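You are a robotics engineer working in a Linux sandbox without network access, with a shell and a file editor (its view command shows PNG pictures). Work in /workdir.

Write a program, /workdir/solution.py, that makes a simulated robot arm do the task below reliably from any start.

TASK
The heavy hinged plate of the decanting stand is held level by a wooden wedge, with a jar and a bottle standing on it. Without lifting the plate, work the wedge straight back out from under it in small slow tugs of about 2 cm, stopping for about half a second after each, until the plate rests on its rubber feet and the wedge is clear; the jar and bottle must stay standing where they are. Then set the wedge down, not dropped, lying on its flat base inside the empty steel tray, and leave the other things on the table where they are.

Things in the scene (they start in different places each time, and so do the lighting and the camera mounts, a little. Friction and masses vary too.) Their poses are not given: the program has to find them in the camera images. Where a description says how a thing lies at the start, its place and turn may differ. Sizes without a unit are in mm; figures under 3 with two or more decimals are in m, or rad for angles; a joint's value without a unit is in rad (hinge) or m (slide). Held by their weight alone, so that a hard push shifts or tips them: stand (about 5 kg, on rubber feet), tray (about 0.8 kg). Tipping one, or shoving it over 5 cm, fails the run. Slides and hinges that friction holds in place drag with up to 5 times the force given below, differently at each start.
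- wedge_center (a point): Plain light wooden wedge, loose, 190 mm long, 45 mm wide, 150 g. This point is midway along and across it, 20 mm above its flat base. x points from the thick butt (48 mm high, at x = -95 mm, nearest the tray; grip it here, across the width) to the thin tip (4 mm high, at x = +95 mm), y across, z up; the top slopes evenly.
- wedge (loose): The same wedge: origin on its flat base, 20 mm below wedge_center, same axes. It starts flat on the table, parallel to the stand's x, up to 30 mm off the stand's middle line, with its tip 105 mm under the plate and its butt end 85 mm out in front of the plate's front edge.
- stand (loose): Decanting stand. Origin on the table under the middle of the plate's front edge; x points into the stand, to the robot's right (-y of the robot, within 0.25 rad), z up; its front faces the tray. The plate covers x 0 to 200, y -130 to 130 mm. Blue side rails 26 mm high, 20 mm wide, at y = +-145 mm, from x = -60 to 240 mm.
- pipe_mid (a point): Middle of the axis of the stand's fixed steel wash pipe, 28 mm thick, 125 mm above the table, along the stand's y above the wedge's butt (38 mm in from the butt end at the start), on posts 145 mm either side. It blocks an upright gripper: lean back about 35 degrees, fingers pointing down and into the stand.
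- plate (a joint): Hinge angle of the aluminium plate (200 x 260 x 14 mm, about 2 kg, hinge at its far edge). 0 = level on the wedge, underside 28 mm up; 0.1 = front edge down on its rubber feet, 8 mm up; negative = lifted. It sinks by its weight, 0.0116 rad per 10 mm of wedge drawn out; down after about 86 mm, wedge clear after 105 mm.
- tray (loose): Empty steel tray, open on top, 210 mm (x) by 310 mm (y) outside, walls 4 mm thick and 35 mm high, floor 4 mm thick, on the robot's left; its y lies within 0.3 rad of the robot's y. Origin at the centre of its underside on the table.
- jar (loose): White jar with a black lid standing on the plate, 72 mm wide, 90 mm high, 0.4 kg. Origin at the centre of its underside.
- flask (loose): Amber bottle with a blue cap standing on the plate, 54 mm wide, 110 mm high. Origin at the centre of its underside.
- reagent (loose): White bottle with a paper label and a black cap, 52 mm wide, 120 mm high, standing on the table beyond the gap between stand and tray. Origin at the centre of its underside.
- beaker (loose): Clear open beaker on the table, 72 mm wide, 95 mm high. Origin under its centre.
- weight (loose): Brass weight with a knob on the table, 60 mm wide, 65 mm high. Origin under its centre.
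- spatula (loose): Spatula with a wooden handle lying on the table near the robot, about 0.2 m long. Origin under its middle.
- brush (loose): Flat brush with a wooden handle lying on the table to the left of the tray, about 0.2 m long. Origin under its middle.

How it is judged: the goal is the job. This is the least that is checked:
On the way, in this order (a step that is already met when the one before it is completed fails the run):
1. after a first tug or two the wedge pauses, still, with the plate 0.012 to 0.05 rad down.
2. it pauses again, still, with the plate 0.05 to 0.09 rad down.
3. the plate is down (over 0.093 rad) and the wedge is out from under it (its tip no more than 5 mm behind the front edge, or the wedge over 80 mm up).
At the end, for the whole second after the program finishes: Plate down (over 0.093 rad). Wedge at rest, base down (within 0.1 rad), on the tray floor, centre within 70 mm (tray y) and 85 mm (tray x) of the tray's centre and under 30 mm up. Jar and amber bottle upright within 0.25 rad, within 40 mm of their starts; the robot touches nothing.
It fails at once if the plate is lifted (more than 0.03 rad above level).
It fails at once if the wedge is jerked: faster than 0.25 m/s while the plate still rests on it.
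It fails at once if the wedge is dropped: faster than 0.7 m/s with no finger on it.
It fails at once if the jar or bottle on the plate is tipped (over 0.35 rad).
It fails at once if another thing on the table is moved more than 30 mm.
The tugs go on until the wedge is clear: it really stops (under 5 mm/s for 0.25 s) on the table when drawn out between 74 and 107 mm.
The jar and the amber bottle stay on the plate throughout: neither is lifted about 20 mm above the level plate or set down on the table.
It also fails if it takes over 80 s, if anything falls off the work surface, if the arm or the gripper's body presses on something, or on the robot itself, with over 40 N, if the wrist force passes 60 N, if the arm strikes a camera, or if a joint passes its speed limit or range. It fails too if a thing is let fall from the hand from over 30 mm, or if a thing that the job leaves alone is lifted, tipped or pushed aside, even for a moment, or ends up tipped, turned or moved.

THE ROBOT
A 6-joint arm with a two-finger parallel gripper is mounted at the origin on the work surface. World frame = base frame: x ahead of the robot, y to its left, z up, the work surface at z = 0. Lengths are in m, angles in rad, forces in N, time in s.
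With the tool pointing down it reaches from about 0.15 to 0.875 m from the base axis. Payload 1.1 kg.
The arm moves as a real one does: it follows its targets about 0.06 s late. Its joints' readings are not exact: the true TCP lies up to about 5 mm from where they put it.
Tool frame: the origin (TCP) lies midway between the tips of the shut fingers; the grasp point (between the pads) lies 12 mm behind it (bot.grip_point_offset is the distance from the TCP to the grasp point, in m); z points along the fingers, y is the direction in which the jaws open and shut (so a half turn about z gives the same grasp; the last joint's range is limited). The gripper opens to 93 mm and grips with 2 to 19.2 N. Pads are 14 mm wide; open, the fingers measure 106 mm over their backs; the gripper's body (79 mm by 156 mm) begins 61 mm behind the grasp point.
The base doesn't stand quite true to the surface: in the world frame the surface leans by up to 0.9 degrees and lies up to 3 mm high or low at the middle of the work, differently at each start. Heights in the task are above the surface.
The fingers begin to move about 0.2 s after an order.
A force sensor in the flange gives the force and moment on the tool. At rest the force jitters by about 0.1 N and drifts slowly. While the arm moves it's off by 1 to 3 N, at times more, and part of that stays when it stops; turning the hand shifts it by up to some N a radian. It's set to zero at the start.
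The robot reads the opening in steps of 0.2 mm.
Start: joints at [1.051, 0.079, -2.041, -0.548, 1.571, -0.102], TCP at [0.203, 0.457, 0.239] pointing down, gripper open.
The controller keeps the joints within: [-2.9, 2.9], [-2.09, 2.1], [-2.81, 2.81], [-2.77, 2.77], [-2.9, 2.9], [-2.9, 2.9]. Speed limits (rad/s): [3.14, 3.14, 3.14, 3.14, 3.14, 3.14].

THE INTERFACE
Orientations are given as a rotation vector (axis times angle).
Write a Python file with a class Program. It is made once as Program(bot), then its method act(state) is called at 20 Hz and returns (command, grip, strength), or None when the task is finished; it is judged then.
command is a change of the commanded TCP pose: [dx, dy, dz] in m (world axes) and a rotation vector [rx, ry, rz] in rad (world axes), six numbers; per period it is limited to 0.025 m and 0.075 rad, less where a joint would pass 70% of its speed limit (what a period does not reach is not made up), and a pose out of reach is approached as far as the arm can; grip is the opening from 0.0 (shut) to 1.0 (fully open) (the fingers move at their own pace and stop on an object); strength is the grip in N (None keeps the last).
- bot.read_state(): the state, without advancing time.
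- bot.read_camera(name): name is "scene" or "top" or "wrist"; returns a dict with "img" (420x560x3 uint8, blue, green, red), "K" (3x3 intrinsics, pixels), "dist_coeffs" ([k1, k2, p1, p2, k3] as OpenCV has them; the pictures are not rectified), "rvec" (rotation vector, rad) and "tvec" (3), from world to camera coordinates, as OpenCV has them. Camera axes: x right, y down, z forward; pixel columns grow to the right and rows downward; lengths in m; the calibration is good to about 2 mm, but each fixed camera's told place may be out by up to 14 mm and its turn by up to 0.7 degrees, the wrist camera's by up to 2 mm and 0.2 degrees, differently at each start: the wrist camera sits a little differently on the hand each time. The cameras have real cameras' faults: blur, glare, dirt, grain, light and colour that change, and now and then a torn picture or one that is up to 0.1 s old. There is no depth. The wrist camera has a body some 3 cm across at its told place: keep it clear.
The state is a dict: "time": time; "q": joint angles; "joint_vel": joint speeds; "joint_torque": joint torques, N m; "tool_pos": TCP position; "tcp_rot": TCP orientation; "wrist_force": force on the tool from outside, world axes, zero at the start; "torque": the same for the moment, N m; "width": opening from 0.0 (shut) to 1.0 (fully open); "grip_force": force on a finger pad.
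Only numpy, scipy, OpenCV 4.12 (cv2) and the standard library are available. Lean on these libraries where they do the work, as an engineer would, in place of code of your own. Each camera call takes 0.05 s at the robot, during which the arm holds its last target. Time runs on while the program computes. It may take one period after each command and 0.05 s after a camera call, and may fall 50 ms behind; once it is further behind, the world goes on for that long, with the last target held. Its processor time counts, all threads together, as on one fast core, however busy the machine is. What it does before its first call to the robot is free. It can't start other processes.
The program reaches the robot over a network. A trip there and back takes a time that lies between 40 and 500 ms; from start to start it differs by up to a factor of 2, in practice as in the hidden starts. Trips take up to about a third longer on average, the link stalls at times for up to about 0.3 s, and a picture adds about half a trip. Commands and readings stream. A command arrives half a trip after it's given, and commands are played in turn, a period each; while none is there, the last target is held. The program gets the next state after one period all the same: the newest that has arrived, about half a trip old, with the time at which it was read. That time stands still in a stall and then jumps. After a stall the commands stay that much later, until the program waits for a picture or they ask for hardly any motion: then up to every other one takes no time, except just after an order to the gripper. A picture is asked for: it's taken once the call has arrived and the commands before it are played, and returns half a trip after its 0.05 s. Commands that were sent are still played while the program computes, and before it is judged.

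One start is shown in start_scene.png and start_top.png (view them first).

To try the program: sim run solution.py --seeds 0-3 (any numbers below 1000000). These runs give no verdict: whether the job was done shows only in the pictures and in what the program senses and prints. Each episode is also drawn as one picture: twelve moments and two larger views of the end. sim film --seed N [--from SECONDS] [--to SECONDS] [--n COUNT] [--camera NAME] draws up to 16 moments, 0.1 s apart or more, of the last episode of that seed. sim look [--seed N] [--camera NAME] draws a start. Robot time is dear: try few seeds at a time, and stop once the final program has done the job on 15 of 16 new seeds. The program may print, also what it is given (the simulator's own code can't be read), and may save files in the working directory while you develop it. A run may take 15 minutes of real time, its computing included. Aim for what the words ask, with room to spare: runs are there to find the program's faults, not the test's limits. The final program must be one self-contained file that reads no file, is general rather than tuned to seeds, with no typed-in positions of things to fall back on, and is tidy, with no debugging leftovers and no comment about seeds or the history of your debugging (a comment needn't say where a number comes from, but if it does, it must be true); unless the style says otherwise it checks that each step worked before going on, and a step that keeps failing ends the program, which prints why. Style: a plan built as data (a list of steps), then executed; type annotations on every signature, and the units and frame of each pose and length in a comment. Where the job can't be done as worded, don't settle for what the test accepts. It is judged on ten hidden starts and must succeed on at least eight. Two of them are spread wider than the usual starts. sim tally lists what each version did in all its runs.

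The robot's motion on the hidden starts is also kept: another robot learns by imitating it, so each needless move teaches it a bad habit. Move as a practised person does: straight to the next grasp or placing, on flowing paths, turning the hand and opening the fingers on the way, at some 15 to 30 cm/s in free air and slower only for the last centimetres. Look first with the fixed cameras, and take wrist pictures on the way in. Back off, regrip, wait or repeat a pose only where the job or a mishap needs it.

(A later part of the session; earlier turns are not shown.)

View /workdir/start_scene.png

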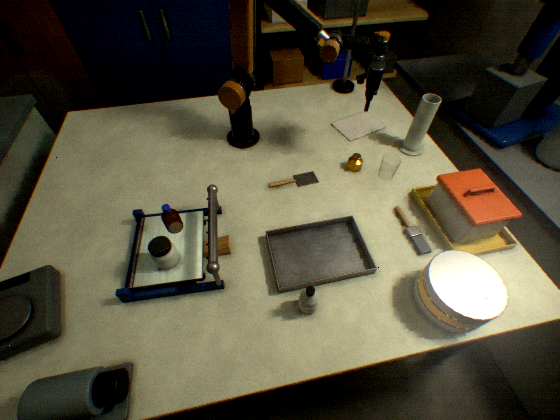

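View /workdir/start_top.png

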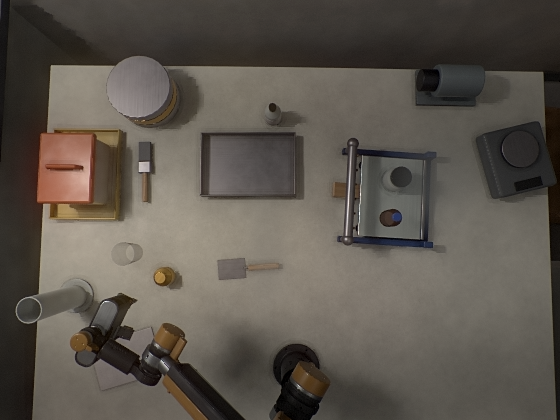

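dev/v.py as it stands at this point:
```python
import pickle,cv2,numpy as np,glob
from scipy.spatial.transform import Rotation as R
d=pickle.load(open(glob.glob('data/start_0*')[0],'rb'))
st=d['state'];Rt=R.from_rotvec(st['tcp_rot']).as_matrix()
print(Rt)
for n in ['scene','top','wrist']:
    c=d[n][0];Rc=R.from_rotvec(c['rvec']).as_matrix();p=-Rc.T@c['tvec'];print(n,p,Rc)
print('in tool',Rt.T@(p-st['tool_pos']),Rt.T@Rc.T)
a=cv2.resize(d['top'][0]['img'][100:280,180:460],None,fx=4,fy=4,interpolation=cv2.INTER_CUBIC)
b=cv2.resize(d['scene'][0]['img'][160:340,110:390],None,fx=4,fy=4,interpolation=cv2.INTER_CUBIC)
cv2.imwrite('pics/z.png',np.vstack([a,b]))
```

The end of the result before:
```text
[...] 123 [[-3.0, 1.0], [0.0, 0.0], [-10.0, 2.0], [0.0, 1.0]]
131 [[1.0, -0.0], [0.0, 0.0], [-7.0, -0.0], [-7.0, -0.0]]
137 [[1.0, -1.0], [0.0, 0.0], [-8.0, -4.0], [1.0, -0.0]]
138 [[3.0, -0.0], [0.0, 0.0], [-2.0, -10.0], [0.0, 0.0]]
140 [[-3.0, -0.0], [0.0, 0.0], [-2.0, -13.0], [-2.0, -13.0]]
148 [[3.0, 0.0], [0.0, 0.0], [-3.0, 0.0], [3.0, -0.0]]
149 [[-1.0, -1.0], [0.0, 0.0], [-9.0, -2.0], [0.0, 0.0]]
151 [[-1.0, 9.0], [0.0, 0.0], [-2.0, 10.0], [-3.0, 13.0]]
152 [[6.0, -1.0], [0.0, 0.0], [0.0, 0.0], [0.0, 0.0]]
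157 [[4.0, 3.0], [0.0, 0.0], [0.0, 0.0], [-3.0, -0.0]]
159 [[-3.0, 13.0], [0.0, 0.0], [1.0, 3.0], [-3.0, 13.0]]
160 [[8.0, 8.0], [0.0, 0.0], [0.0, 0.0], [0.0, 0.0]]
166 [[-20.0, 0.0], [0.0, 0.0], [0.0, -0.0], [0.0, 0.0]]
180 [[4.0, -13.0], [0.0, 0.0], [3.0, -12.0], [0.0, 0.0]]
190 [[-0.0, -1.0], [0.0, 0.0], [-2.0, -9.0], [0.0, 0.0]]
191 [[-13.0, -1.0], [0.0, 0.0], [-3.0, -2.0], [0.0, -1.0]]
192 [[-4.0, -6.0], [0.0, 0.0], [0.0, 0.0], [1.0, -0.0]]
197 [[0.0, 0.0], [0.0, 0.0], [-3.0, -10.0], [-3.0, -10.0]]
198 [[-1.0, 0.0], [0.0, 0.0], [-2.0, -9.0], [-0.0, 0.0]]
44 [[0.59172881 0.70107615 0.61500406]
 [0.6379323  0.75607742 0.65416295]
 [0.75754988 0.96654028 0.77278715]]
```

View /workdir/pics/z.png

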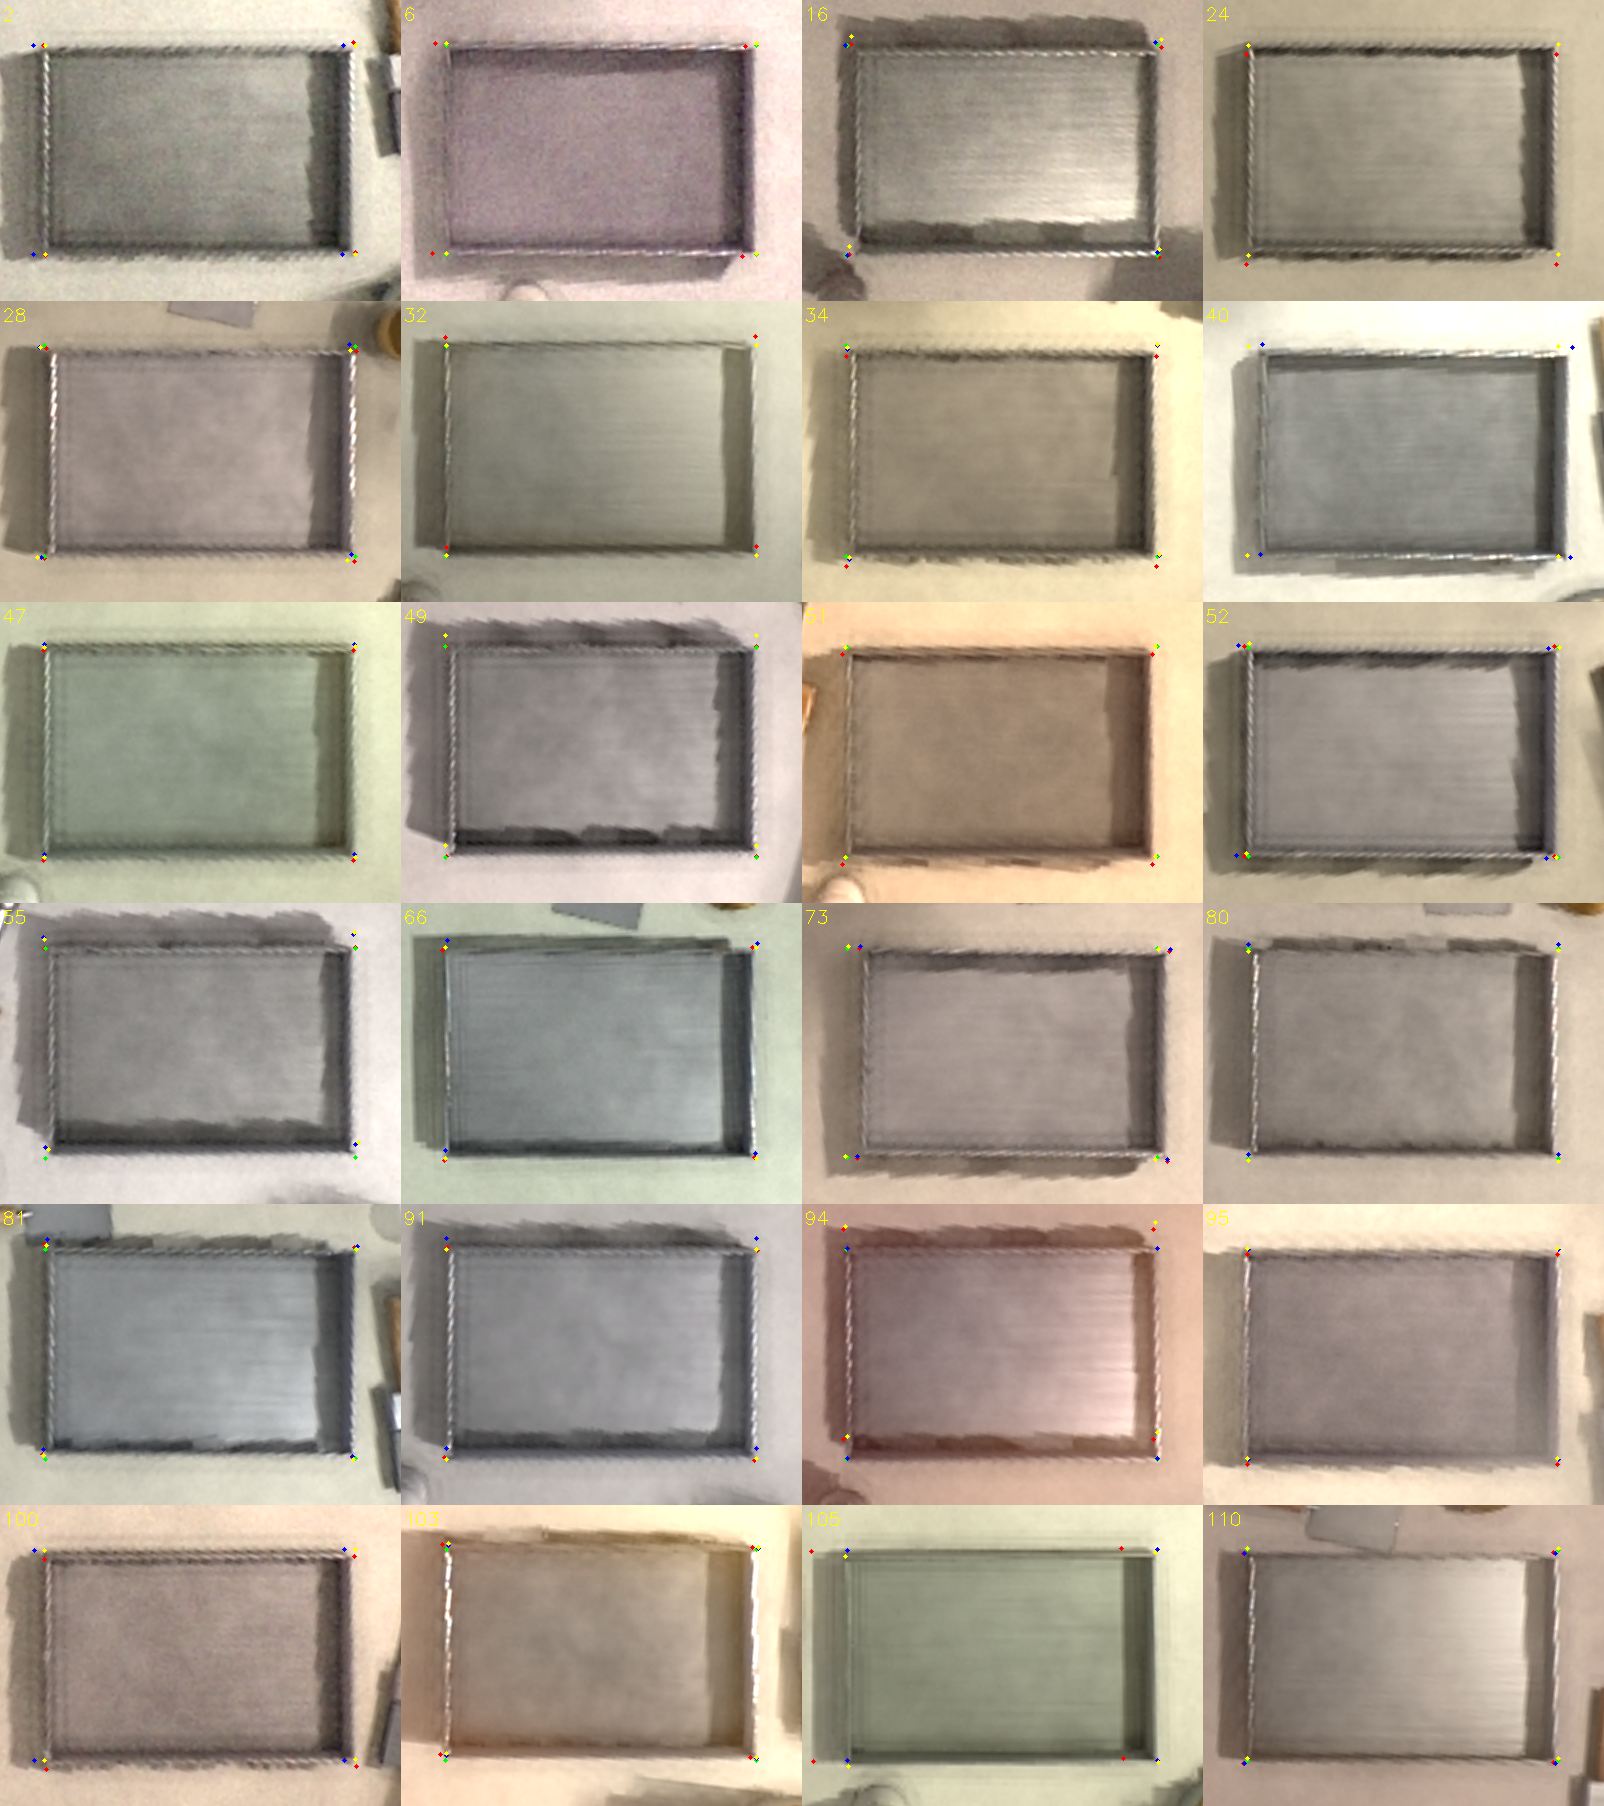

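```bash
cd /workdir; cat > dev/t6.py <<'E'
import pickle,glob,numpy as np
np.set_printoptions(precision=4,suppress=True,linewidth=170)
d=pickle.load(open(sorted(glob.glob('data/ex1*'))[0],'rb'))
for st,p in d['log'][:100:1]:
    if p is not None: print(f"{st['time']:.3f}",st['tool_pos'],(st['tool_pos']-p),st['wrist_force'].round(1),abs(st['joint_vel']).max().round(3))
E
python3 dev/t6.py | awk 'NR<10||NR>50'; python3 -c "import matplotlib; print(matplotlib.__version__)"
```

```text
0.000 [0.2025 0.4565 0.2378] [-0. -0. -0.] [0. 0. 0.] 0.003
0.483 [0.2025 0.4564 0.2379] [-0.0001  0.0002  0.0001] [-0.  -0.1  0.1] 0.003
0.542 [0.2025 0.4564 0.2379] [-0.0006  0.0009  0.0003] [-0.   0.1 -0.4] 0.002
0.583 [0.2025 0.4564 0.2379] [-0.0017  0.0029  0.0008] [-0.  -0.1  0.2] 0.002
0.625 [0.2025 0.4564 0.2379] [-0.004   0.0065  0.0017] [-0.1  0.   0.4] 0.003
0.683 [0.2025 0.4564 0.2379] [-0.0074  0.0121  0.0032] [-0.3  0.2  0. ] 0.002
0.708 [0.2025 0.4564 0.2379] [-0.012   0.0197  0.0051] [-0.1  0.3  0.2] 0.004
0.783 [0.2031 0.456  0.2382] [-0.0171  0.0287  0.0078] [-0.5  0.4 -0.2] 0.082
0.833 [0.2044 0.4541 0.2378] [-0.0222  0.0372  0.0102] [-0.3  0.9  0.2] 0.159
2.908 [0.462  0.0317 0.1307] [-0.0433  0.0714  0.0195] [-1.3  1.3 -2. ] 0.545
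2.975 [0.4712 0.0167 0.1269] [-0.0357  0.0591  0.0164] [-1.4  0.8 -1.3] 0.548
3.017 [0.4769 0.0074 0.1245] [-0.0308  0.0511  0.0144] [-0.7  0.9 -1.2] 0.536
3.083 [ 0.4857 -0.0072  0.1207] [-0.0222  0.037   0.0107] [ 0.7  1.1 -2.7] 0.499
3.125 [ 0.4909 -0.0156  0.1184] [-0.0172  0.0286  0.0084] [ 0.1  0.  -1.9] 0.457
3.183 [ 0.497  -0.0261  0.1155] [-0.011   0.0182  0.0055] [ 0.7  0.1 -1.5] 0.369
3.242 [ 0.5017 -0.0341  0.1132] [-0.0063  0.0102  0.0032] [ 0.   0.1 -1.7] 0.265
3.825 [ 0.5084 -0.0434  0.1111] [0.0003 0.0009 0.0011] [-0.5  1.2 -1.9] 0.003
3.892 [ 0.5083 -0.0434  0.1109] [0.0003 0.0009 0.0009] [-0.6  1.4 -1.3] 0.006
3.933 [ 0.5083 -0.0434  0.1109] [0.0003 0.0009 0.0009] [-0.7  1.2 -1.6] 0.004
3.983 [ 0.5083 -0.0434  0.1108] [0.0003 0.0009 0.0008] [-0.6  1.  -1.7] 0.003
4.025 [ 0.5083 -0.0434  0.1108] [0.0003 0.0009 0.0008] [-0.6  1.3 -1.6] 0.004
4.075 [ 0.5083 -0.0434  0.1108] [0.0003 0.0008 0.0008] [-0.6  1.1 -1.4] 0.006
4.133 [ 0.5083 -0.0435  0.1108] [0.0003 0.0009 0.0009] [-0.9  1.3 -1.5] 0.004
4.183 [ 0.5084 -0.0436  0.1108] [0.0004 0.0015 0.0015] [-0.6  0.8 -1.3] 0.003
4.200 [ 0.5083 -0.0436  0.1108] [0.0007 0.0033 0.0029] [-0.5  1.  -1.2] 0.002
4.267 [ 0.5083 -0.0437  0.1108] [0.0011 0.0066 0.0056] [-0.7  1.3 -1.4] 0.003
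4.342 [ 0.5084 -0.0438  0.1108] [0.0019 0.0117 0.0098] [-0.9  1.1 -1.7] 0.024
4.392 [ 0.5087 -0.0442  0.1107] [0.003  0.0181 0.0152] [-0.7  1.4 -1.5] 0.063
4.433 [ 0.5092 -0.045   0.1104] [0.0045 0.0249 0.0211] [ 0.2  1.9 -1. ] 0.146
4.475 [ 0.5095 -0.0466  0.1095] [0.0058 0.0308 0.0263] [ 0.5  2.  -1.4] 0.268
4.542 [ 0.5087 -0.0506  0.1061] [0.0059 0.0333 0.0281] [-0.8  1.9 -0.7] 0.366
4.583 [ 0.5084 -0.0546  0.1031] [0.0062 0.0341 0.0289] [-0.6  2.4 -1.2] 0.545
4.633 [ 0.5076 -0.0611  0.0979] [0.0058 0.0305 0.0261] [-1.1  2.3 -1.3] 0.65
4.683 [ 0.5064 -0.0688  0.0915] [0.0047 0.0243 0.021 ] [ 0.5  1.1 -1.6] 0.676
4.733 [ 0.5049 -0.0766  0.0849] [0.0034 0.0171 0.0148] [-0.4  1.3 -0.5] 0.617
4.758 [ 0.5042 -0.0802  0.0818] [0.0027 0.0136 0.0118] [-0.9  1.1 -1.8] 0.571
4.833 [ 0.5025 -0.0886  0.0744] [0.0009 0.0053 0.0044] [-1.   0.9 -1.6] 0.333
4.883 [ 0.5018 -0.0918  0.0716] [0.0003 0.002  0.0016] [-0.6  0.6 -1.7] 0.193
5.425 [ 0.5018 -0.0934  0.0704] [0.0002 0.0004 0.0004] [-0.6  1.5 -1.5] 0.009
5.475 [ 0.5018 -0.0934  0.0706] [0.0003 0.0004 0.0006] [-0.3  1.5 -1.5] 0.005
5.525 [ 0.5019 -0.0933  0.0706] [0.0003 0.0005 0.0006] [-0.4  1.4 -1.4] 0.003
5.575 [ 0.5019 -0.0933  0.0707] [0.0003 0.0005 0.0007] [-0.8  1.5 -1.3] 0.007
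5.608 [ 0.5019 -0.0933  0.0707] [0.0003 0.0005 0.0007] [-0.6  1.5 -1.9] 0.004
5.650 [ 0.5019 -0.0933  0.0707] [0.0003 0.0005 0.0007] [-0.7  1.1 -1.1] 0.004
5.725 [ 0.5019 -0.0933  0.0707] [0.0003 0.0006 0.0007] [-0.5  1.4 -1.3] 0.004
5.783 [ 0.5019 -0.0933  0.0708] [0.0004 0.0007 0.0004] [-0.5  1.2 -1.3] 0.006
5.833 [ 0.5019 -0.0933  0.0708] [ 0.0004  0.0011 -0.0003] [-0.6  1.4 -1.6] 0.005
5.858 [ 0.5019 -0.0933  0.0708] [ 0.0005  0.0017 -0.0016] [-0.5  1.5 -1.1] 0.002
5.908 [ 0.5019 -0.0933  0.0708] [ 0.0006  0.0028 -0.0037] [-0.6  1.3 -1. ] 0.003
5.975 [ 0.5019 -0.0932  0.0709] [ 0.0008  0.0041 -0.0062] [-0.6  1.  -1.7] 0.032
6.025 [ 0.5019 -0.0928  0.071 ] [ 0.001   0.0061 -0.0092] [-0.1  1.7 -1.6] 0.102
6.075 [ 0.5018 -0.0927  0.0716] [ 0.0011  0.0076 -0.0116] [-0.4  1.5 -2.1] 0.188
6.117 [ 0.5017 -0.0931  0.0726] [ 0.0012  0.0086 -0.0133] [-0.4  0.8 -2.1] 0.291
6.175 [ 0.5016 -0.0943  0.075 ] [ 0.0012  0.0083 -0.0128] [-0.5  2.2 -2.2] 0.41
6.225 [ 0.5015 -0.0958  0.0779] [ 0.0012  0.0075 -0.0112] [-1.   1.7 -1.5] 0.487
6.267 [ 0.5014 -0.0972  0.0807] [ 0.0011  0.0063 -0.009 ] [-0.6  1.6 -0.4] 0.507
6.325 [ 0.5013 -0.0994  0.0847] [ 0.0011  0.0043 -0.0053] [-0.4  1.  -1. ] 0.463
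6.367 [ 0.5013 -0.1008  0.0873] [ 0.0011  0.0029 -0.0027] [-0.2  1.4 -0.9] 0.379
6.425 [ 0.5013 -0.1023  0.09  ] [0.0011 0.0014 0.    ] [-0.2  1.2 -0.7] 0.257
Traceback (most recent call last):
  File "<string>", line 1, in <module>
    import matplotlib; print(matplotlib.__version__)
    ^^^^^^^^^^^^^^^^^
ModuleNotFoundError: No module named 'matplotlib'
```

```bash
cd /workdir; cat > solution.py <<'E'
"""Tug the wedge out from under the decanting stand's plate and lay it in the tray.

The fixed cameras find the stand, the wedge and the tray; a wrist picture on the way in
makes the wedge's place exact. The job is then built as a list of steps and executed.

Units: m, rad, s and N; px in pictures. "World" is the robot's base frame. The "stand",
"wedge" and "tray" frames are those of the task, with their origins on the table. The
wedge frame stays where the wedge started.
"""
from __future__ import annotations

from collections import deque
from dataclasses import dataclass, replace
from typing import Any, Callable, Generator, Iterator, Sequence

import cv2
import numpy as np
from numpy.typing import ArrayLike
from scipy.ndimage import map_coordinates
from scipy.optimize import minimize
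from scipy.spatial.transform import Rotation

Array = np.ndarray
Point = tuple[float, float, float]
Motion = Iterator[Array]  # one change of the TCP pose a period: m and rad, world axes

cv2.setNumThreads(1)

# The things: m, each in its own frame.
BUTT_X, TIP_X = -0.095, 0.095
BUTT_HEIGHT, TIP_HEIGHT = 0.048, 0.004
WEDGE_HALF_WIDTH = 0.0225
WEDGE_IN_STAND_X = 0.010  # the wedge's origin, along the stand's x
UNDER_PLATE = 0.105  # length of wedge under the plate at the start
RAIL_FRONT_X, RAIL_BACK_X = -0.060, 0.240
RAIL_Y, RAIL_HALF_WIDTH, RAIL_HEIGHT = 0.145, 0.010, 0.026
CROSSBAR_X = 0.215
TRAY_HALF_X, TRAY_HALF_Y, TRAY_HEIGHT, TRAY_WALL = 0.105, 0.155, 0.035, 0.004
REAGENT_HEIGHT = 0.120

# The robot.
PERIOD = 0.05  # s
FULL_OPENING = 0.093  # m between the pads
GRIP_FORCE = 19.2  # N
PAD_HALF_WIDTH = 0.007  # m, along the tool's x
FINGERS_HALF_SPAN = 0.036  # m along the tool's y, shut on the wedge
FORCE_LIMIT = 42.0  # N on the wrist, above which the program stops
FREE_SPEED, CARRY_SPEED, NEAR_SPEED, TUG_SPEED = 0.28, 0.22, 0.08, 0.04  # m/s
TURN_SPEED = 0.7  # rad/s

# The hand's TCP in the wedge frame (m) and its lean back from upright (rad). The wrist
# camera is on the low side; the grasp's lean keeps the gripper's bracket off the pipe.
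VIEW, VIEW_LEAN = (BUTT_X - 0.050, 0.0, 0.090), 0.62
PRE_GRASP = (BUTT_X - 0.022, 0.0, 0.052)
GRASP, GRASP_LEAN = (BUTT_X + 0.027, 0.0, 0.017), 0.785

# The job: lengths in m.
TUG_LENGTH = 0.019
FULL_DRAW = 0.114  # along the wedge's -x
CLEAR_DRAW = 0.108  # from here the wedge can be lifted level
LEAST_DRAW = 0.097  # from here its butt can be raised without raising the plate
WALL_MARGIN = 0.004  # kept between the butt and the tray
MAX_TRAY_SHIFT = 0.042
CARRY_HEIGHT = 0.062  # of the wedge's base above the table
ATTEMPTS = 3


class StepFailed(Exception):
    """A step did not have its effect; the message says why."""


@dataclass(frozen=True)
class Frame:
    """An upright frame: origin in the world (m) and turn about the world's z (rad)."""

    origin: Array
    yaw: float

    @property
    def axes(self) -> Array:
        c, s = np.cos(self.yaw), np.sin(self.yaw)
        return np.array([[c, -s, 0.0], [s, c, 0.0], [0.0, 0.0, 1.0]])

    def to_world(self, points: ArrayLike) -> Array:
        return np.asarray(points) @ self.axes.T + self.origin

    def to_local(self, points: ArrayLike) -> Array:
        return (np.asarray(points) - self.origin) @ self.axes

    def moved(self, offset: ArrayLike, turn: float = 0.0) -> Frame:
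        """This frame shifted along its own axes (m), then turned (rad)."""
        return Frame(self.to_world(offset), self.yaw + turn)


# ---------------------------------------------------------------------------- seeing

class Picture:
    """A calibrated picture, as log brightness and log blueness relative to the table."""

    def __init__(self, shot: dict[str, Array]) -> None:
        self.shot = shot
        self.rotation = Rotation.from_rotvec(shot["rvec"]).as_matrix()
        log = np.log(shot["img"].astype(np.float32) + 8)
        blue = log[..., 0] - 0.5 * (log[..., 1] + log[..., 2])
        self.grey = log.mean(axis=2)
        self.blue = blue - np.median(blue[100:320:4, 140:420:4])

    def project(self, points: Array) -> Array:
        """World points (..., 3) in m to px (..., 2); cv2.projectPoints is too slow for grids."""
        seen = points @ self.rotation.T + self.shot["tvec"]
        x, y = seen[..., 0] / seen[..., 2], seen[..., 1] / seen[..., 2]
        k1, k2, p1, p2, k3 = self.shot["dist_coeffs"]
        r = x * x + y * y
        radial = 1 + r * (k1 + r * (k2 + r * k3))
        bent = np.stack([x * radial + 2 * p1 * x * y + p2 * (r + 2 * x * x),
                         y * radial + 2 * p2 * x * y + p1 * (r + 2 * y * y)], axis=-1)
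        return bent * np.diag(self.shot["K"])[:2] + self.shot["K"][:2, 2]

    def plan_view(self, channel: Array, frame: Frame, half: Sequence[float], cell: float) -> Array:
        """A channel resampled on the frame's plane: +-half m, rows along x, cell m a pixel."""
        x, y = grid(half, cell)
        pixels = self.project(frame.to_world(np.dstack([x, y, 0 * x]))).astype(np.float32)
        return cv2.remap(channel, pixels, None, cv2.INTER_LINEAR, borderMode=cv2.BORDER_REPLICATE)

    def steps_across(self, channel: Array, edges: Array, reach: float) -> Array:
        """The mean step of a channel from each edge's left to its right in the picture.

        edges: (..., 2, 3) end points, world, m. reach: px to either side.
        What lies outside the picture counts as no step.
        """
        along = np.linspace(0.1, 0.9, 12)[:, None]
        pixels = self.project(edges[..., :1, :] * (1 - along) + edges[..., 1:, :] * along)
        run = pixels[..., -1:, :] - pixels[..., :1, :]
        right = reach * run[..., ::-1] * [-1, 1] / np.linalg.norm(run, axis=-1, keepdims=True)
        sides = np.moveaxis(np.stack([pixels + right, pixels - right])[..., ::-1], -1, 0)
        values = map_coordinates(channel, sides, order=1, cval=np.nan)
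        return np.nan_to_num(values[0] - values[1]).mean(axis=-1)


def grid(half: Sequence[float], cell: float) -> Sequence[Array]:
    """Coordinates (m) of a grid centred on zero, one array for each half extent (m)."""
    counts = [round(h / cell) for h in half]
    return np.meshgrid(*(np.arange(-n, n + 1) * cell for n in counts), indexing="ij")


def search_plane(picture: Picture, channel: Array, match: Callable[[Array, float], Array],
                 around: Frame, half: Sequence[float], turns: Array,
                 cell: float) -> tuple[float, Frame]:
    """The best score and its frame among plan views (+-half m) turned (rad) about a frame."""
    found = []
    for turn in turns:
        frame = replace(around, yaw=around.yaw + turn)
        scores = match(picture.plan_view(channel, frame, half, cell), cell)
        peak = np.unravel_index(scores.argmax(), scores.shape)
        offset = (np.array(peak) - (np.array(scores.shape) - 1) / 2) * cell
        found.append((float(scores[peak]), frame.moved([*offset, 0.0])))
    return max(found, key=lambda entry: entry[0])


def match_rails(view: Array, cell: float) -> Array:
    """Correlation of a blueness plan view with the stand's U of rails, centred on the rails."""
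    x, y = grid((0.170, 0.175), cell)  # m, stand frame
    x = x + (RAIL_FRONT_X + RAIL_BACK_X) / 2
    sides = np.minimum(RAIL_HALF_WIDTH - abs(abs(y) - RAIL_Y),
                       np.minimum(x - RAIL_FRONT_X, RAIL_BACK_X - x))
    back = np.minimum(RAIL_HALF_WIDTH - abs(x - CROSSBAR_X), RAIL_Y - abs(y))
    template = np.clip(np.maximum(sides, back) / cell + 0.5, 0, 1)
    template[x < -0.01] *= 0.4  # the pipe hides part of the rails' front ends
    return cv2.matchTemplate(view, template.astype(np.float32), cv2.TM_CCOEFF_NORMED)


def match_rim(view: Array, cell: float) -> Array:
    """How much a (grey, blue) plan view looks like the tray's rim around each centre.

    A rim is a sharp straight line with darker, bluer steel inside it; the contrast terms
    tell it from its shadow, which is a rectangle of the same size.
    """
    k = max(1, round(0.003 / cell))

    def rim_line(rows: Array, outward: int) -> Array:
        grey = rows[..., 0]
        outer, inner = np.roll(grey, outward * k, 0), np.roll(grey, -outward * k, 0)
        ridge = 2 * grey - outer - inner
        sharp = 0.5 * abs(outer - inner) + np.maximum(ridge, -0.5 * ridge)
        band = cv2.blur(rows, (1, 3 * k | 1))
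        contrast = np.roll(band, 2 * outward * k, 0) - np.roll(band, -2 * outward * k, 0)
        return (np.sqrt(np.minimum(sharp, 0.3)) + 0.6 * np.clip(contrast[..., 0], -0.6, 0.6)
                - 2.0 * np.clip(contrast[..., 1], -0.12, 0.12))

    def wall_pair(rows: Array, apart: int, along: int) -> Array:
        rows = cv2.blur(np.ascontiguousarray(rows), (along - 1 | 1, 1))
        both = rim_line(rows, 1)[:-2 * apart] + rim_line(rows, -1)[2 * apart:]
        return sum(np.roll(both, s * (along // 2), 1) for s in (-1, 1))[:, along:-along]

    nx, ny = (round((h - TRAY_WALL / 2) / cell) for h in (TRAY_HALF_X, TRAY_HALF_Y))
    return (wall_pair(view, nx, ny) + wall_pair(view.swapaxes(0, 1), ny, nx).T) / 8


def find_stand(picture: Picture) -> Frame:
    """The stand, from a fixed camera's picture of the bench on the robot's right."""
    blue = np.clip(picture.blue, 0.1, 0.6)
    bench = Frame(np.array([0.55, -0.28, RAIL_HEIGHT]), -np.pi / 2)  # search area, world
    _, rails = search_plane(picture, blue, match_rails, bench, (0.48, 0.48),
                            np.arange(-0.48, 0.49, 0.06), 0.006)
    score, rails = search_plane(picture, blue, match_rails, rails, (0.184, 0.190),
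                                np.arange(-0.05, 0.051, 0.01), 0.002)
    if score < 0.5:
        raise StepFailed(f"the stand's rails are not seen (score {score:.2f})")
    return rails.moved([-(RAIL_FRONT_X + RAIL_BACK_X) / 2, 0.0, -RAIL_HEIGHT])


def find_wedge(picture: Picture, stand: Frame) -> Frame:
    """The wedge, from the yellow of its butt along the stand's front, in a fixed camera."""
    cell = 0.001  # m
    strip = picture.plan_view(picture.blue, stand.moved([-0.07, 0.0, 0.044]), (0.012, 0.075), cell)
    on_wedge = abs(grid([0.035], cell)[0]) < WEDGE_HALF_WIDTH
    template = np.where(on_wedge, 1 / on_wedge.sum(), -1 / (~on_wedge).sum())
    scores = np.correlate(np.clip(-strip, 0, 0.5).mean(axis=0), template, "valid")
    return stand.moved([WEDGE_IN_STAND_X, (scores.argmax() - (len(scores) - 1) / 2) * cell, 0.0])


def find_tray(picture: Picture) -> Frame:
    """The tray, from a fixed camera's picture of the bench on the robot's left."""
    both = np.dstack([picture.grey, picture.blue])
    bench = Frame(np.array([0.55, 0.23, TRAY_HEIGHT]), 0.0)  # search area, world
    _, rim = search_plane(picture, both, match_rim, bench, (0.37, 0.39),
                          np.arange(-0.52, 0.53, 0.04), 0.003)
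    score, rim = search_plane(picture, both, match_rim, rim, (0.118, 0.168),
                              np.arange(-0.03, 0.031, 0.01), 0.0015)
    if score < 0.5:
        raise StepFailed(f"the tray's rim is not seen (score {score:.2f})")
    return rim.moved([0.0, 0.0, -TRAY_HEIGHT])


def wedge_outline(picture: Picture, wedge: Frame) -> Array:
    """Edges (n, 2, 3) of the outline of the wedge's bare part, clockwise; wedge frame, m."""
    front = TIP_X - UNDER_PLATE
    top = float(np.interp(front, [BUTT_X, TIP_X], [BUTT_HEIGHT, TIP_HEIGHT]))
    corners = np.array([(x, y, z) for x, z in ((BUTT_X, 0), (BUTT_X, BUTT_HEIGHT), (front, top), (front, 0))
                        for y in (-WEDGE_HALF_WIDTH, WEDGE_HALF_WIDTH)])
    pixels = picture.project(wedge.to_world(corners)).astype(np.float32)
    hull = corners[cv2.convexHull(pixels, returnPoints=False).ravel()]
    return np.stack([hull, np.roll(hull, -1, axis=0)], axis=1)


def rail_ends() -> Array:
    """Edges (n, 2, 3) round the rails' front ends, clockwise from the front; stand frame, m."""
    inner, outer = RAIL_Y - RAIL_HALF_WIDTH, RAIL_Y + RAIL_HALF_WIDTH
    line = np.array([(RAIL_FRONT_X + 0.035, inner, 0), (RAIL_FRONT_X, inner, 0),
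                     (RAIL_FRONT_X, outer, 0), (RAIL_FRONT_X, outer, RAIL_HEIGHT)])
    lines = line, line[::-1] * [1, -1, 1]
    return np.concatenate([np.stack([ends[:-1], ends[1:]], axis=1) for ends in lines])


def best_shift(score: Callable[[Array], Array], frame: Frame, edges: Array,
               half: Sequence[float], cell: float) -> Frame:
    """The frame, shifted in its plane by up to +-half m, in which its edges score best."""
    x, y = grid(half, cell)
    shifts = np.column_stack([x.ravel(), y.ravel(), np.zeros(x.size)])
    return frame.moved(shifts[score(frame.to_world(edges + shifts[:, None, None])).argmax()])


def polish(cost: Callable[[Array], float], steps: Sequence[float]) -> Array:
    """The nearest minimum of a cost around zero, given a first step for each parameter."""
    simplex = np.vstack([np.zeros(len(steps)), np.eye(len(steps))])
    options = {"initial_simplex": simplex, "xatol": 0.05, "fatol": 1e-3, "maxfev": 300}
    return minimize(lambda p: cost(p * steps), simplex[0], method="Nelder-Mead",
                    options=options).x * steps


def sight_wedge(picture: Picture, wedge: Frame) -> Frame:
    """The wedge's exact frame, from its outline and the rails' ends in a wrist picture."""
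    rough, fine = (cv2.GaussianBlur(picture.blue, (0, 0), s) for s in (2.5, 1.0))

    def wood(edges: Array, channel: Array = rough, reach: float = 3.0) -> Array:
        return np.tanh(-picture.steps_across(channel, edges, reach) / 0.3).mean(axis=-1)

    def paint(edges: Array, channel: Array = rough, reach: float = 3.0) -> Array:
        return np.tanh(picture.steps_across(channel, edges, reach) / 0.3).mean(axis=-1)

    wedge = best_shift(wood, wedge, wedge_outline(picture, wedge), (0.044, 0.052), 0.004)
    outline, rails = wedge_outline(picture, wedge), rail_ends()
    stand = best_shift(paint, wedge.moved([-WEDGE_IN_STAND_X, 0, 0]), rails, (0.0, 0.05), 0.002)
    rails = wedge.to_local(stand.to_world(rails))

    def cost(p: Array) -> float:
        """p: the wedge's x, y, z (m) and turn (rad), and the rails' y (m), as changes."""
        frame = wedge.moved(p[:3], p[3])
        fit = (wood(frame.to_world(outline), fine, 1.5)
               + paint(frame.to_world(rails + [0, p[4], 0]), fine, 1.5))
        return float(0.02 * ((frame.origin[2] / 0.008) ** 2 + (p[3] / 0.02) ** 2) - fit)

    change = polish(cost, [0.003, 0.002, 0.003, 0.01, 0.002])
    wedge = wedge.moved(change[:3], change[3])
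    score = wood(wedge.to_world(outline), fine, 2.5)
    if score < 0.3:
        raise StepFailed(f"the wedge's butt is not seen (score {score:.2f})")
    return wedge


def sight_tray(picture: Picture, tray: Frame) -> Frame:
    """The tray's exact frame, from its end nearest the stand in a wrist picture."""
    lines = []  # tray frame, m: the rim's outer and inner edges, and the foot of the walls
    for inset, z in ((0.0, TRAY_HEIGHT), (TRAY_WALL, TRAY_HEIGHT), (TRAY_WALL, TRAY_WALL)):
        x, y = TRAY_HALF_X - inset, inset - TRAY_HALF_Y
        ends = np.array([(-x, y + 0.06, z), (-x, y, z), (0, y, z), (x, y, z), (x, y + 0.06, z)])
        lines.append(np.stack([ends[:-1], ends[1:]], axis=1))
    edges, weights = np.concatenate(lines), np.repeat([1.0, 0.4, 0.6], 4) / 8
    grey, blue = (cv2.GaussianBlur(c, (0, 0), 1.2) for c in (picture.grey, picture.blue))

    def steel(edges: Array) -> Array:
        step = (abs(picture.steps_across(grey, edges, 2.0))
                + 2 * abs(picture.steps_across(blue, edges, 2.0)))
        return np.sqrt(np.minimum(step, 0.4)) @ weights

    end = np.array([0.0, -TRAY_HALF_Y, 0.0])
    edges = edges - end
    wall = best_shift(steel, tray.moved(end), edges, (0.02, 0.02), 0.0015)
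    change = polish(lambda p: -float(steel(wall.moved([*p[:2], 0], p[2]).to_world(edges))),
                    [0.001, 0.001, 0.01])
    return wall.moved([*change[:2], 0], change[2]).moved(-end)


# -------------------------------------------------------------------------- planning

@dataclass(frozen=True)
class Waypoint:
    """The TCP at a point (m) of a frame, the fingers leaning (rad) down and along its x."""

    frame: Frame
    point: Point
    lean: float
    speed: float  # m/s on the way to it

    @property
    def position(self) -> Array:
        """World, m."""
        return self.frame.to_world(self.point)

    @property
    def rotation(self) -> Rotation:
        """Tool to world."""
        return Rotation.from_euler("ZY", [self.frame.yaw, np.pi - self.lean])


@dataclass(frozen=True)
class Step:
    """Follow a path, then do and check what the action (a key of Program.actions) names."""

    name: str
    path: tuple[Waypoint, ...] = ()
    action: str = "arrive"
    opening: float | None = None  # m between the pads, taken up on the way
    ramp: float = 0.45  # s over which the path's starts, corners and stops are rounded


def room_behind(wedge: Frame, tray: Frame) -> float:
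    """How far (m) the held wedge can be drawn straight back before it meets the tray."""
    corners = np.array([(-1, -1, 0), (1, -1, 0), (1, 1, 0), (-1, 1, 0)]) * [TRAY_HALF_X, TRAY_HALF_Y, 0]
    rim = wedge.to_local(tray.to_world(np.linspace(corners, np.roll(corners, 1, axis=0), 200)))
    in_the_way = abs(rim[..., 1]) < FINGERS_HALF_SPAN
    return float(np.min(BUTT_X - rim[..., 0], where=in_the_way, initial=np.inf))


def plan_approach(wedge: Frame) -> list[Step]:
    return [Step("look at the wedge", (Waypoint(wedge, VIEW, VIEW_LEAN, FREE_SPEED),),
                 "sight", FULL_OPENING)]


def plan_room(wedge: Frame, tray: Frame) -> list[Step]:
    """Slide the tray along its length, with both fingers on its end wall, out of the draw."""
    for shift in np.arange(0.010, MAX_TRAY_SHIFT + 1e-6, 0.002):  # m
        room = room_behind(wedge, tray.moved([0.0, shift, 0.0]))
        if room > FULL_DRAW + 2 * WALL_MARGIN:
            break
    if room < LEAST_DRAW + WALL_MARGIN:
        raise StepFailed(f"the tray leaves {room_behind(wedge, tray) * 1000:.0f} mm behind the "
                         "wedge: too little to draw it straight out, even with the tray slid back")
    wall = tray.moved([0.0, -TRAY_HALF_Y, 0.0], -np.pi / 2)  # x out of the wall, to the stand
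    z, lean = 0.018, VIEW_LEAN  # m, rad
    touch = (TRAY_HEIGHT - z) * np.tan(lean) + PAD_HALF_WIDTH / np.cos(lean)  # TCP's x, m
    path = (Waypoint(wall, (touch - 0.004, 0.0, z + 0.035), lean, CARRY_SPEED),
            Waypoint(wall, (touch + 0.012, 0.0, z), lean, NEAR_SPEED),
            Waypoint(wall, (touch + 0.006, 0.0, z), lean, TUG_SPEED),
            Waypoint(wall, (touch - shift, 0.0, z), lean, TUG_SPEED))
    return [Step("slide the tray out of the wedge's way", path, "room", ramp=0.3)]


def holding(wedge: Frame, speed: float, back: float = 0.0, up: float = 0.0,
            tilt: float = 0.0) -> Waypoint:
    """The hand with the wedge drawn back and up (m) from a frame, its butt tilted up (rad)."""
    tip = np.array([TIP_X, 0.0, 0.0])
    point = Rotation.from_euler("y", tilt).apply(GRASP - tip) + tip + [-back, 0.0, up]
    return Waypoint(wedge, tuple(point), GRASP_LEAN - tilt, speed)


def plan_job(wedge: Frame, tray: Frame) -> list[Step]:
    """Grasp, tug, carry, set down and withdraw."""
    draw = min(FULL_DRAW, room_behind(wedge, tray) - WALL_MARGIN)
    stops = np.linspace(0.0, draw, round(draw / TUG_LENGTH) + 1)[1:]
    if draw >= CLEAR_DRAW:
        lift = (holding(wedge, 0.15, draw, CARRY_HEIGHT),)
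    else:  # the butt goes over the tray's wall while the tip, on the table, slips out
        lift = (holding(wedge, NEAR_SPEED, draw, tilt=0.24),
                holding(wedge, TUG_SPEED, draw + 0.022, tilt=0.26),
                holding(wedge, NEAR_SPEED, draw + 0.030, CARRY_HEIGHT))
    bed = tray.moved([0.0, 0.0, TRAY_WALL], -np.pi / 2)  # the wedge frame as it is to lie
    return [
        Step("grasp the butt", (Waypoint(wedge, PRE_GRASP, GRASP_LEAN, 0.15),
                                holding(wedge, NEAR_SPEED)), "grasp", 0.075),
        *(Step(f"tug to {stop * 1000:.0f} mm", (holding(wedge, TUG_SPEED, stop),), "tug", ramp=0.25)
          for stop in stops),
        Step("set the wedge down in the tray",
             (*lift, holding(bed, CARRY_SPEED, up=CARRY_HEIGHT - TRAY_WALL),
              holding(bed, 0.12, up=0.014), holding(bed, 0.015, up=-0.014)), "land"),
        Step("let go", action="release", opening=0.072),
        Step("withdraw", (holding(bed, 0.18, back=0.03, up=0.10),)),
    ]


# ------------------------------------------------------------------------- executing

class Program:
    """Executes the plan, one command a period."""

    def __init__(self, bot: Any) -> None:
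        self.bot = bot
        self.state = bot.read_state()
        self.position = np.array(self.state["tool_pos"])  # commanded TCP: world, m
        self.rotation = Rotation.from_rotvec(self.state["tcp_rot"])  # commanded, tool to world
        self.opening = FULL_OPENING  # commanded, m
        self.plan = deque([Step("survey the bench", action="survey")])
        self.motion = self.execute()

    def act(self, state: dict[str, Any]) -> tuple[Array, float, float] | None:
        self.state = state
        command = next(self.motion, None)
        return None if command is None else (command, self.opening / FULL_OPENING, GRIP_FORCE)

    def execute(self) -> Motion:
        while self.plan:
            step = self.plan.popleft()
            if step.opening is not None:
                self.opening = step.opening
            try:
                for command in getattr(self, step.action)(step):
                    yield command
            except StepFailed as failure:
                print(f"Stopped at '{step.name}': {failure}")
                return
        print("Done")

    def follow(self, step: Step) -> Motion:
        start = self.rotation
        knots, times = [np.r_[self.position, 0, 0, 0]], [0.0]
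        for way in step.path:
            knots.append(np.r_[way.position, (way.rotation * start.inv()).as_rotvec()])
            leg = knots[-1] - knots[-2]
            times.append(times[-1] + max(np.linalg.norm(leg[:3]) / way.speed,
                                         np.linalg.norm(leg[3:]) / TURN_SPEED))
        n = round(step.ramp / PERIOD)
        window = np.hanning(n + 2)[1:-1]
        ticks = np.arange(2 - n, times[-1] / PERIOD + n) * PERIOD
        poses = np.column_stack([np.convolve(np.interp(ticks, times, column), window / window.sum(), "valid")
                                 for column in np.transpose(knots)])
        for pose in poses:
            rotation = Rotation.from_rotvec(pose[3:]) * start
            command = np.r_[pose[:3] - self.position, (rotation * self.rotation.inv()).as_rotvec()]
            self.position, self.rotation = pose[:3], rotation
            yield command

    def hold(self, seconds: float) -> Motion:
        for _ in range(round(seconds / PERIOD)):
            yield np.zeros(6)

    def survey(self, step: Step) -> Motion:
        picture = Picture(self.bot.read_camera("top"))
        self.wedge, self.tray = find_wedge(picture, find_stand(picture)), find_tray(picture)
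        self.plan.extend(plan_approach(self.wedge))
        yield from ()

    def sight(self, step: Step) -> Motion:
        yield from self.follow(step)
        yield from self.hold(0.1)
        picture = Picture(self.bot.read_camera("wrist"))
        wedge = sight_wedge(picture, self.wedge)
        self.tray = wedge.moved(self.wedge.to_local(self.tray.origin), self.tray.yaw - self.wedge.yaw)
        print("wedge", self.wedge, wedge, room_behind(wedge, self.tray))
        self.wedge = wedge
        if room_behind(wedge, self.tray) < FULL_DRAW + 0.02:
            self.tray = sight_tray(picture, self.tray)
        print("tray", self.tray, room_behind(wedge, self.tray))
        if room_behind(wedge, self.tray) < CLEAR_DRAW + WALL_MARGIN:
            self.plan.extend(plan_room(wedge, self.tray))
        else:
            self.plan.extend(plan_job(wedge, self.tray))

    def room(self, step: Step) -> Motion:
        yield from self.follow(step)
        yield from self.hold(0.1)
        picture = Picture(self.bot.read_camera("wrist"))
        shift = step.path[-2].point[0] - 0.006 - step.path[-1].point[0]
        tray = sight_tray(picture, self.tray.moved([0, shift, 0]))
        print("shift", shift, self.tray.to_local(tray.origin), tray.yaw - self.tray.yaw, room_behind(self.wedge, tray))
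        self.tray = tray
        self.plan.extend(plan_job(self.wedge, self.tray))

    def arrive(self, step: Step) -> Motion:
        yield from self.follow(step)

    def grasp(self, step: Step) -> Motion:
        yield from self.follow(step)
        self.opening = 0.0
        yield from self.hold(1.2)
        self.bot.read_camera("wrist")

    def tug(self, step: Step) -> Motion:
        yield from self.follow(step)
        yield from self.hold(0.3)
        self.bot.read_camera("wrist")
        yield from self.hold(0.1)

    def land(self, step: Step) -> Motion:
        base = None
        for command in self.follow(step):
            yield command
            end = step.path[-1].position
            if np.linalg.norm(self.state["tool_pos"] - end) > 0.028:
                base = self.state["wrist_force"][2]
            elif self.state["wrist_force"][2] - base > 5:
                break
        yield from self.hold(0.6)
        self.bot.read_camera("wrist")

    def release(self, step: Step) -> Motion:
        yield from self.hold(0.8)
E
cat > dev/wrap.py <<'E'

import pickle as _pk, time as _t
_P=Program
class _Bot:
    def __init__(s,b,d): s.b=b;s.d=d;s.grip_point_offset=b.grip_point_offset
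    def read_state(s): return s.b.read_state()
    def read_camera(s,n):
        c=s.b.read_camera(n); s.d['pics'].append((n,len(s.d['log']),c)); return c
class Program(_P):
    def __init__(s,bot):
        s._d={'pics':[],'log':[]}; s._b=bot; super().__init__(_Bot(bot,s._d))
    def act(s,st):
        r=super().act(st)
        s._d['log'].append((st,s.position.copy(),s.opening,len(s.plan)))
        if r is None:
            s._d['end']={n:s._b.read_camera(n) for n in ('top','wrist')}
            s._d['frames']={k:(getattr(s,k).origin,getattr(s,k).yaw) for k in ('wedge','tray') if hasattr(s,k)}
            f=f'/workdir/data/run_{int(_t.time()*100)%10**8}.pkl';_pk.dump(s._d,open(f,'wb'));print(f)
        return r
E
cat > dev/t7.py <<'E'
import sys,pickle,glob,time; sys.path.insert(0,'.')
from solution import *
import solution as S
np.set_printoptions(precision=4,suppress=True,linewidth=170)
o=[]
for f in sorted(glob.glob('data/ex1*')):
    d=pickle.load(open(f,'rb'));t=time.process_time();p=Picture(d['top']);w0=find_wedge(p,find_stand(p));t0=find_tray(p);print('top',w0,t0,time.process_time()-t);row=[]
    for i,c in enumerate(d['wrist']):
        t=time.process_time();p=Picture(c);w=sight_wedge(p,w0);t1=time.process_time()-t
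        tr=w.moved(w0.to_local(t0.origin),t0.yaw-w0.yaw);g=room_behind(w,tr)
        if g<.14: tr=sight_tray(p,tr)
        print(w.origin,round(w.yaw,4),tr.origin,round(tr.yaw,3),round(g,4),round(room_behind(w,tr),4),round(t1,2),round(time.process_time()-t,2))
        im=cv2.resize(c['img'],None,fx=2,fy=2)
        rim=np.array([[[-.105,-.1,.035],[-.105,-.155,.035]],[[-.105,-.155,.035],[.105,-.155,.035]],[[-.101,-.151,.004],[.101,-.151,.004]]])
        for e in [*p.project(w.to_world(wedge_outline(p,w))),*p.project(tr.to_world(rim))]: cv2.line(im,*[tuple(((u*2+.5)*16).astype(int)) for u in e],(0,0,255),1,cv2.LINE_AA,4)
        if i%2==0: row.append(im[150:650,220:920])
    o.append(np.vstack(row))
cv2.imwrite('pics/z.png',np.hstack(o))
E
OMP_NUM_THREADS=1 python3 dev/t7.py
```

View /workdir/pics/z.png

```text
top Frame(origin=array([ 0.4824, -0.2477,  0.    ]), yaw=np.float64(-1.6907963267948967)) Frame(origin=array([0.5097, 0.2249, 0.    ]), yaw=np.float64(0.19999999999999962)) 0.290104683
[ 0.481  -0.2406 -0.0026] -1.6979 [ 0.5117  0.2318 -0.0026] 0.193 0.2122 0.2122 0.03 0.03
[ 0.481  -0.2405 -0.0026] -1.6975 [ 0.5115  0.2319 -0.0026] 0.193 0.2122 0.2122 0.04 0.04
[ 0.4807 -0.2399 -0.0027] -1.6973 [ 0.5111  0.2324 -0.0027] 0.193 0.2122 0.2122 0.03 0.04
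[ 0.4807 -0.24   -0.0028] -1.6973 [ 0.5111  0.2323 -0.0028] 0.193 0.2122 0.2122 0.04 0.04
[ 0.4807 -0.2396 -0.0028] -1.699 [ 0.5119  0.2327 -0.0028] 0.192 0.2122 0.2122 0.03 0.04
[ 0.4808 -0.2396 -0.0029] -1.6993 [ 0.5121  0.2327 -0.0029] 0.191 0.2122 0.2122 0.04 0.04
top Frame(origin=array([ 0.6128, -0.1718,  0.    ]), yaw=np.float64(-1.6207963267948966)) Frame(origin=array([0.6701, 0.1707, 0.    ]), yaw=np.float64(-0.09000000000000023)) 0.28127499599999994
[ 0.616 -0.159 -0.001] -1.6114 [ 0.6694  0.1762 -0.001 ] -0.081 0.095 0.0872 0.03 0.07
[ 0.6161 -0.1587 -0.0012] -1.6094 [ 0.6692  0.176  -0.0012] -0.08 0.095 0.0866 0.04 0.08
[ 0.6159 -0.1584 -0.0007] -1.6072 [ 0.6693  0.1761 -0.0007] -0.081 0.095 0.0863 0.04 0.08
[ 0.6159 -0.1584 -0.0007] -1.6075 [ 0.6657  0.1763 -0.0007] -0.082 0.095 0.0862 0.04 0.08
[ 0.6148 -0.158  -0.0013] -1.6175 [ 0.6694  0.1761 -0.0013] -0.09 0.095 0.0864 0.03 0.07
[ 0.615  -0.1581 -0.001 ] -1.6167 [ 0.6698  0.1761 -0.001 ] -0.089 0.095 0.0864 0.03 0.08
```

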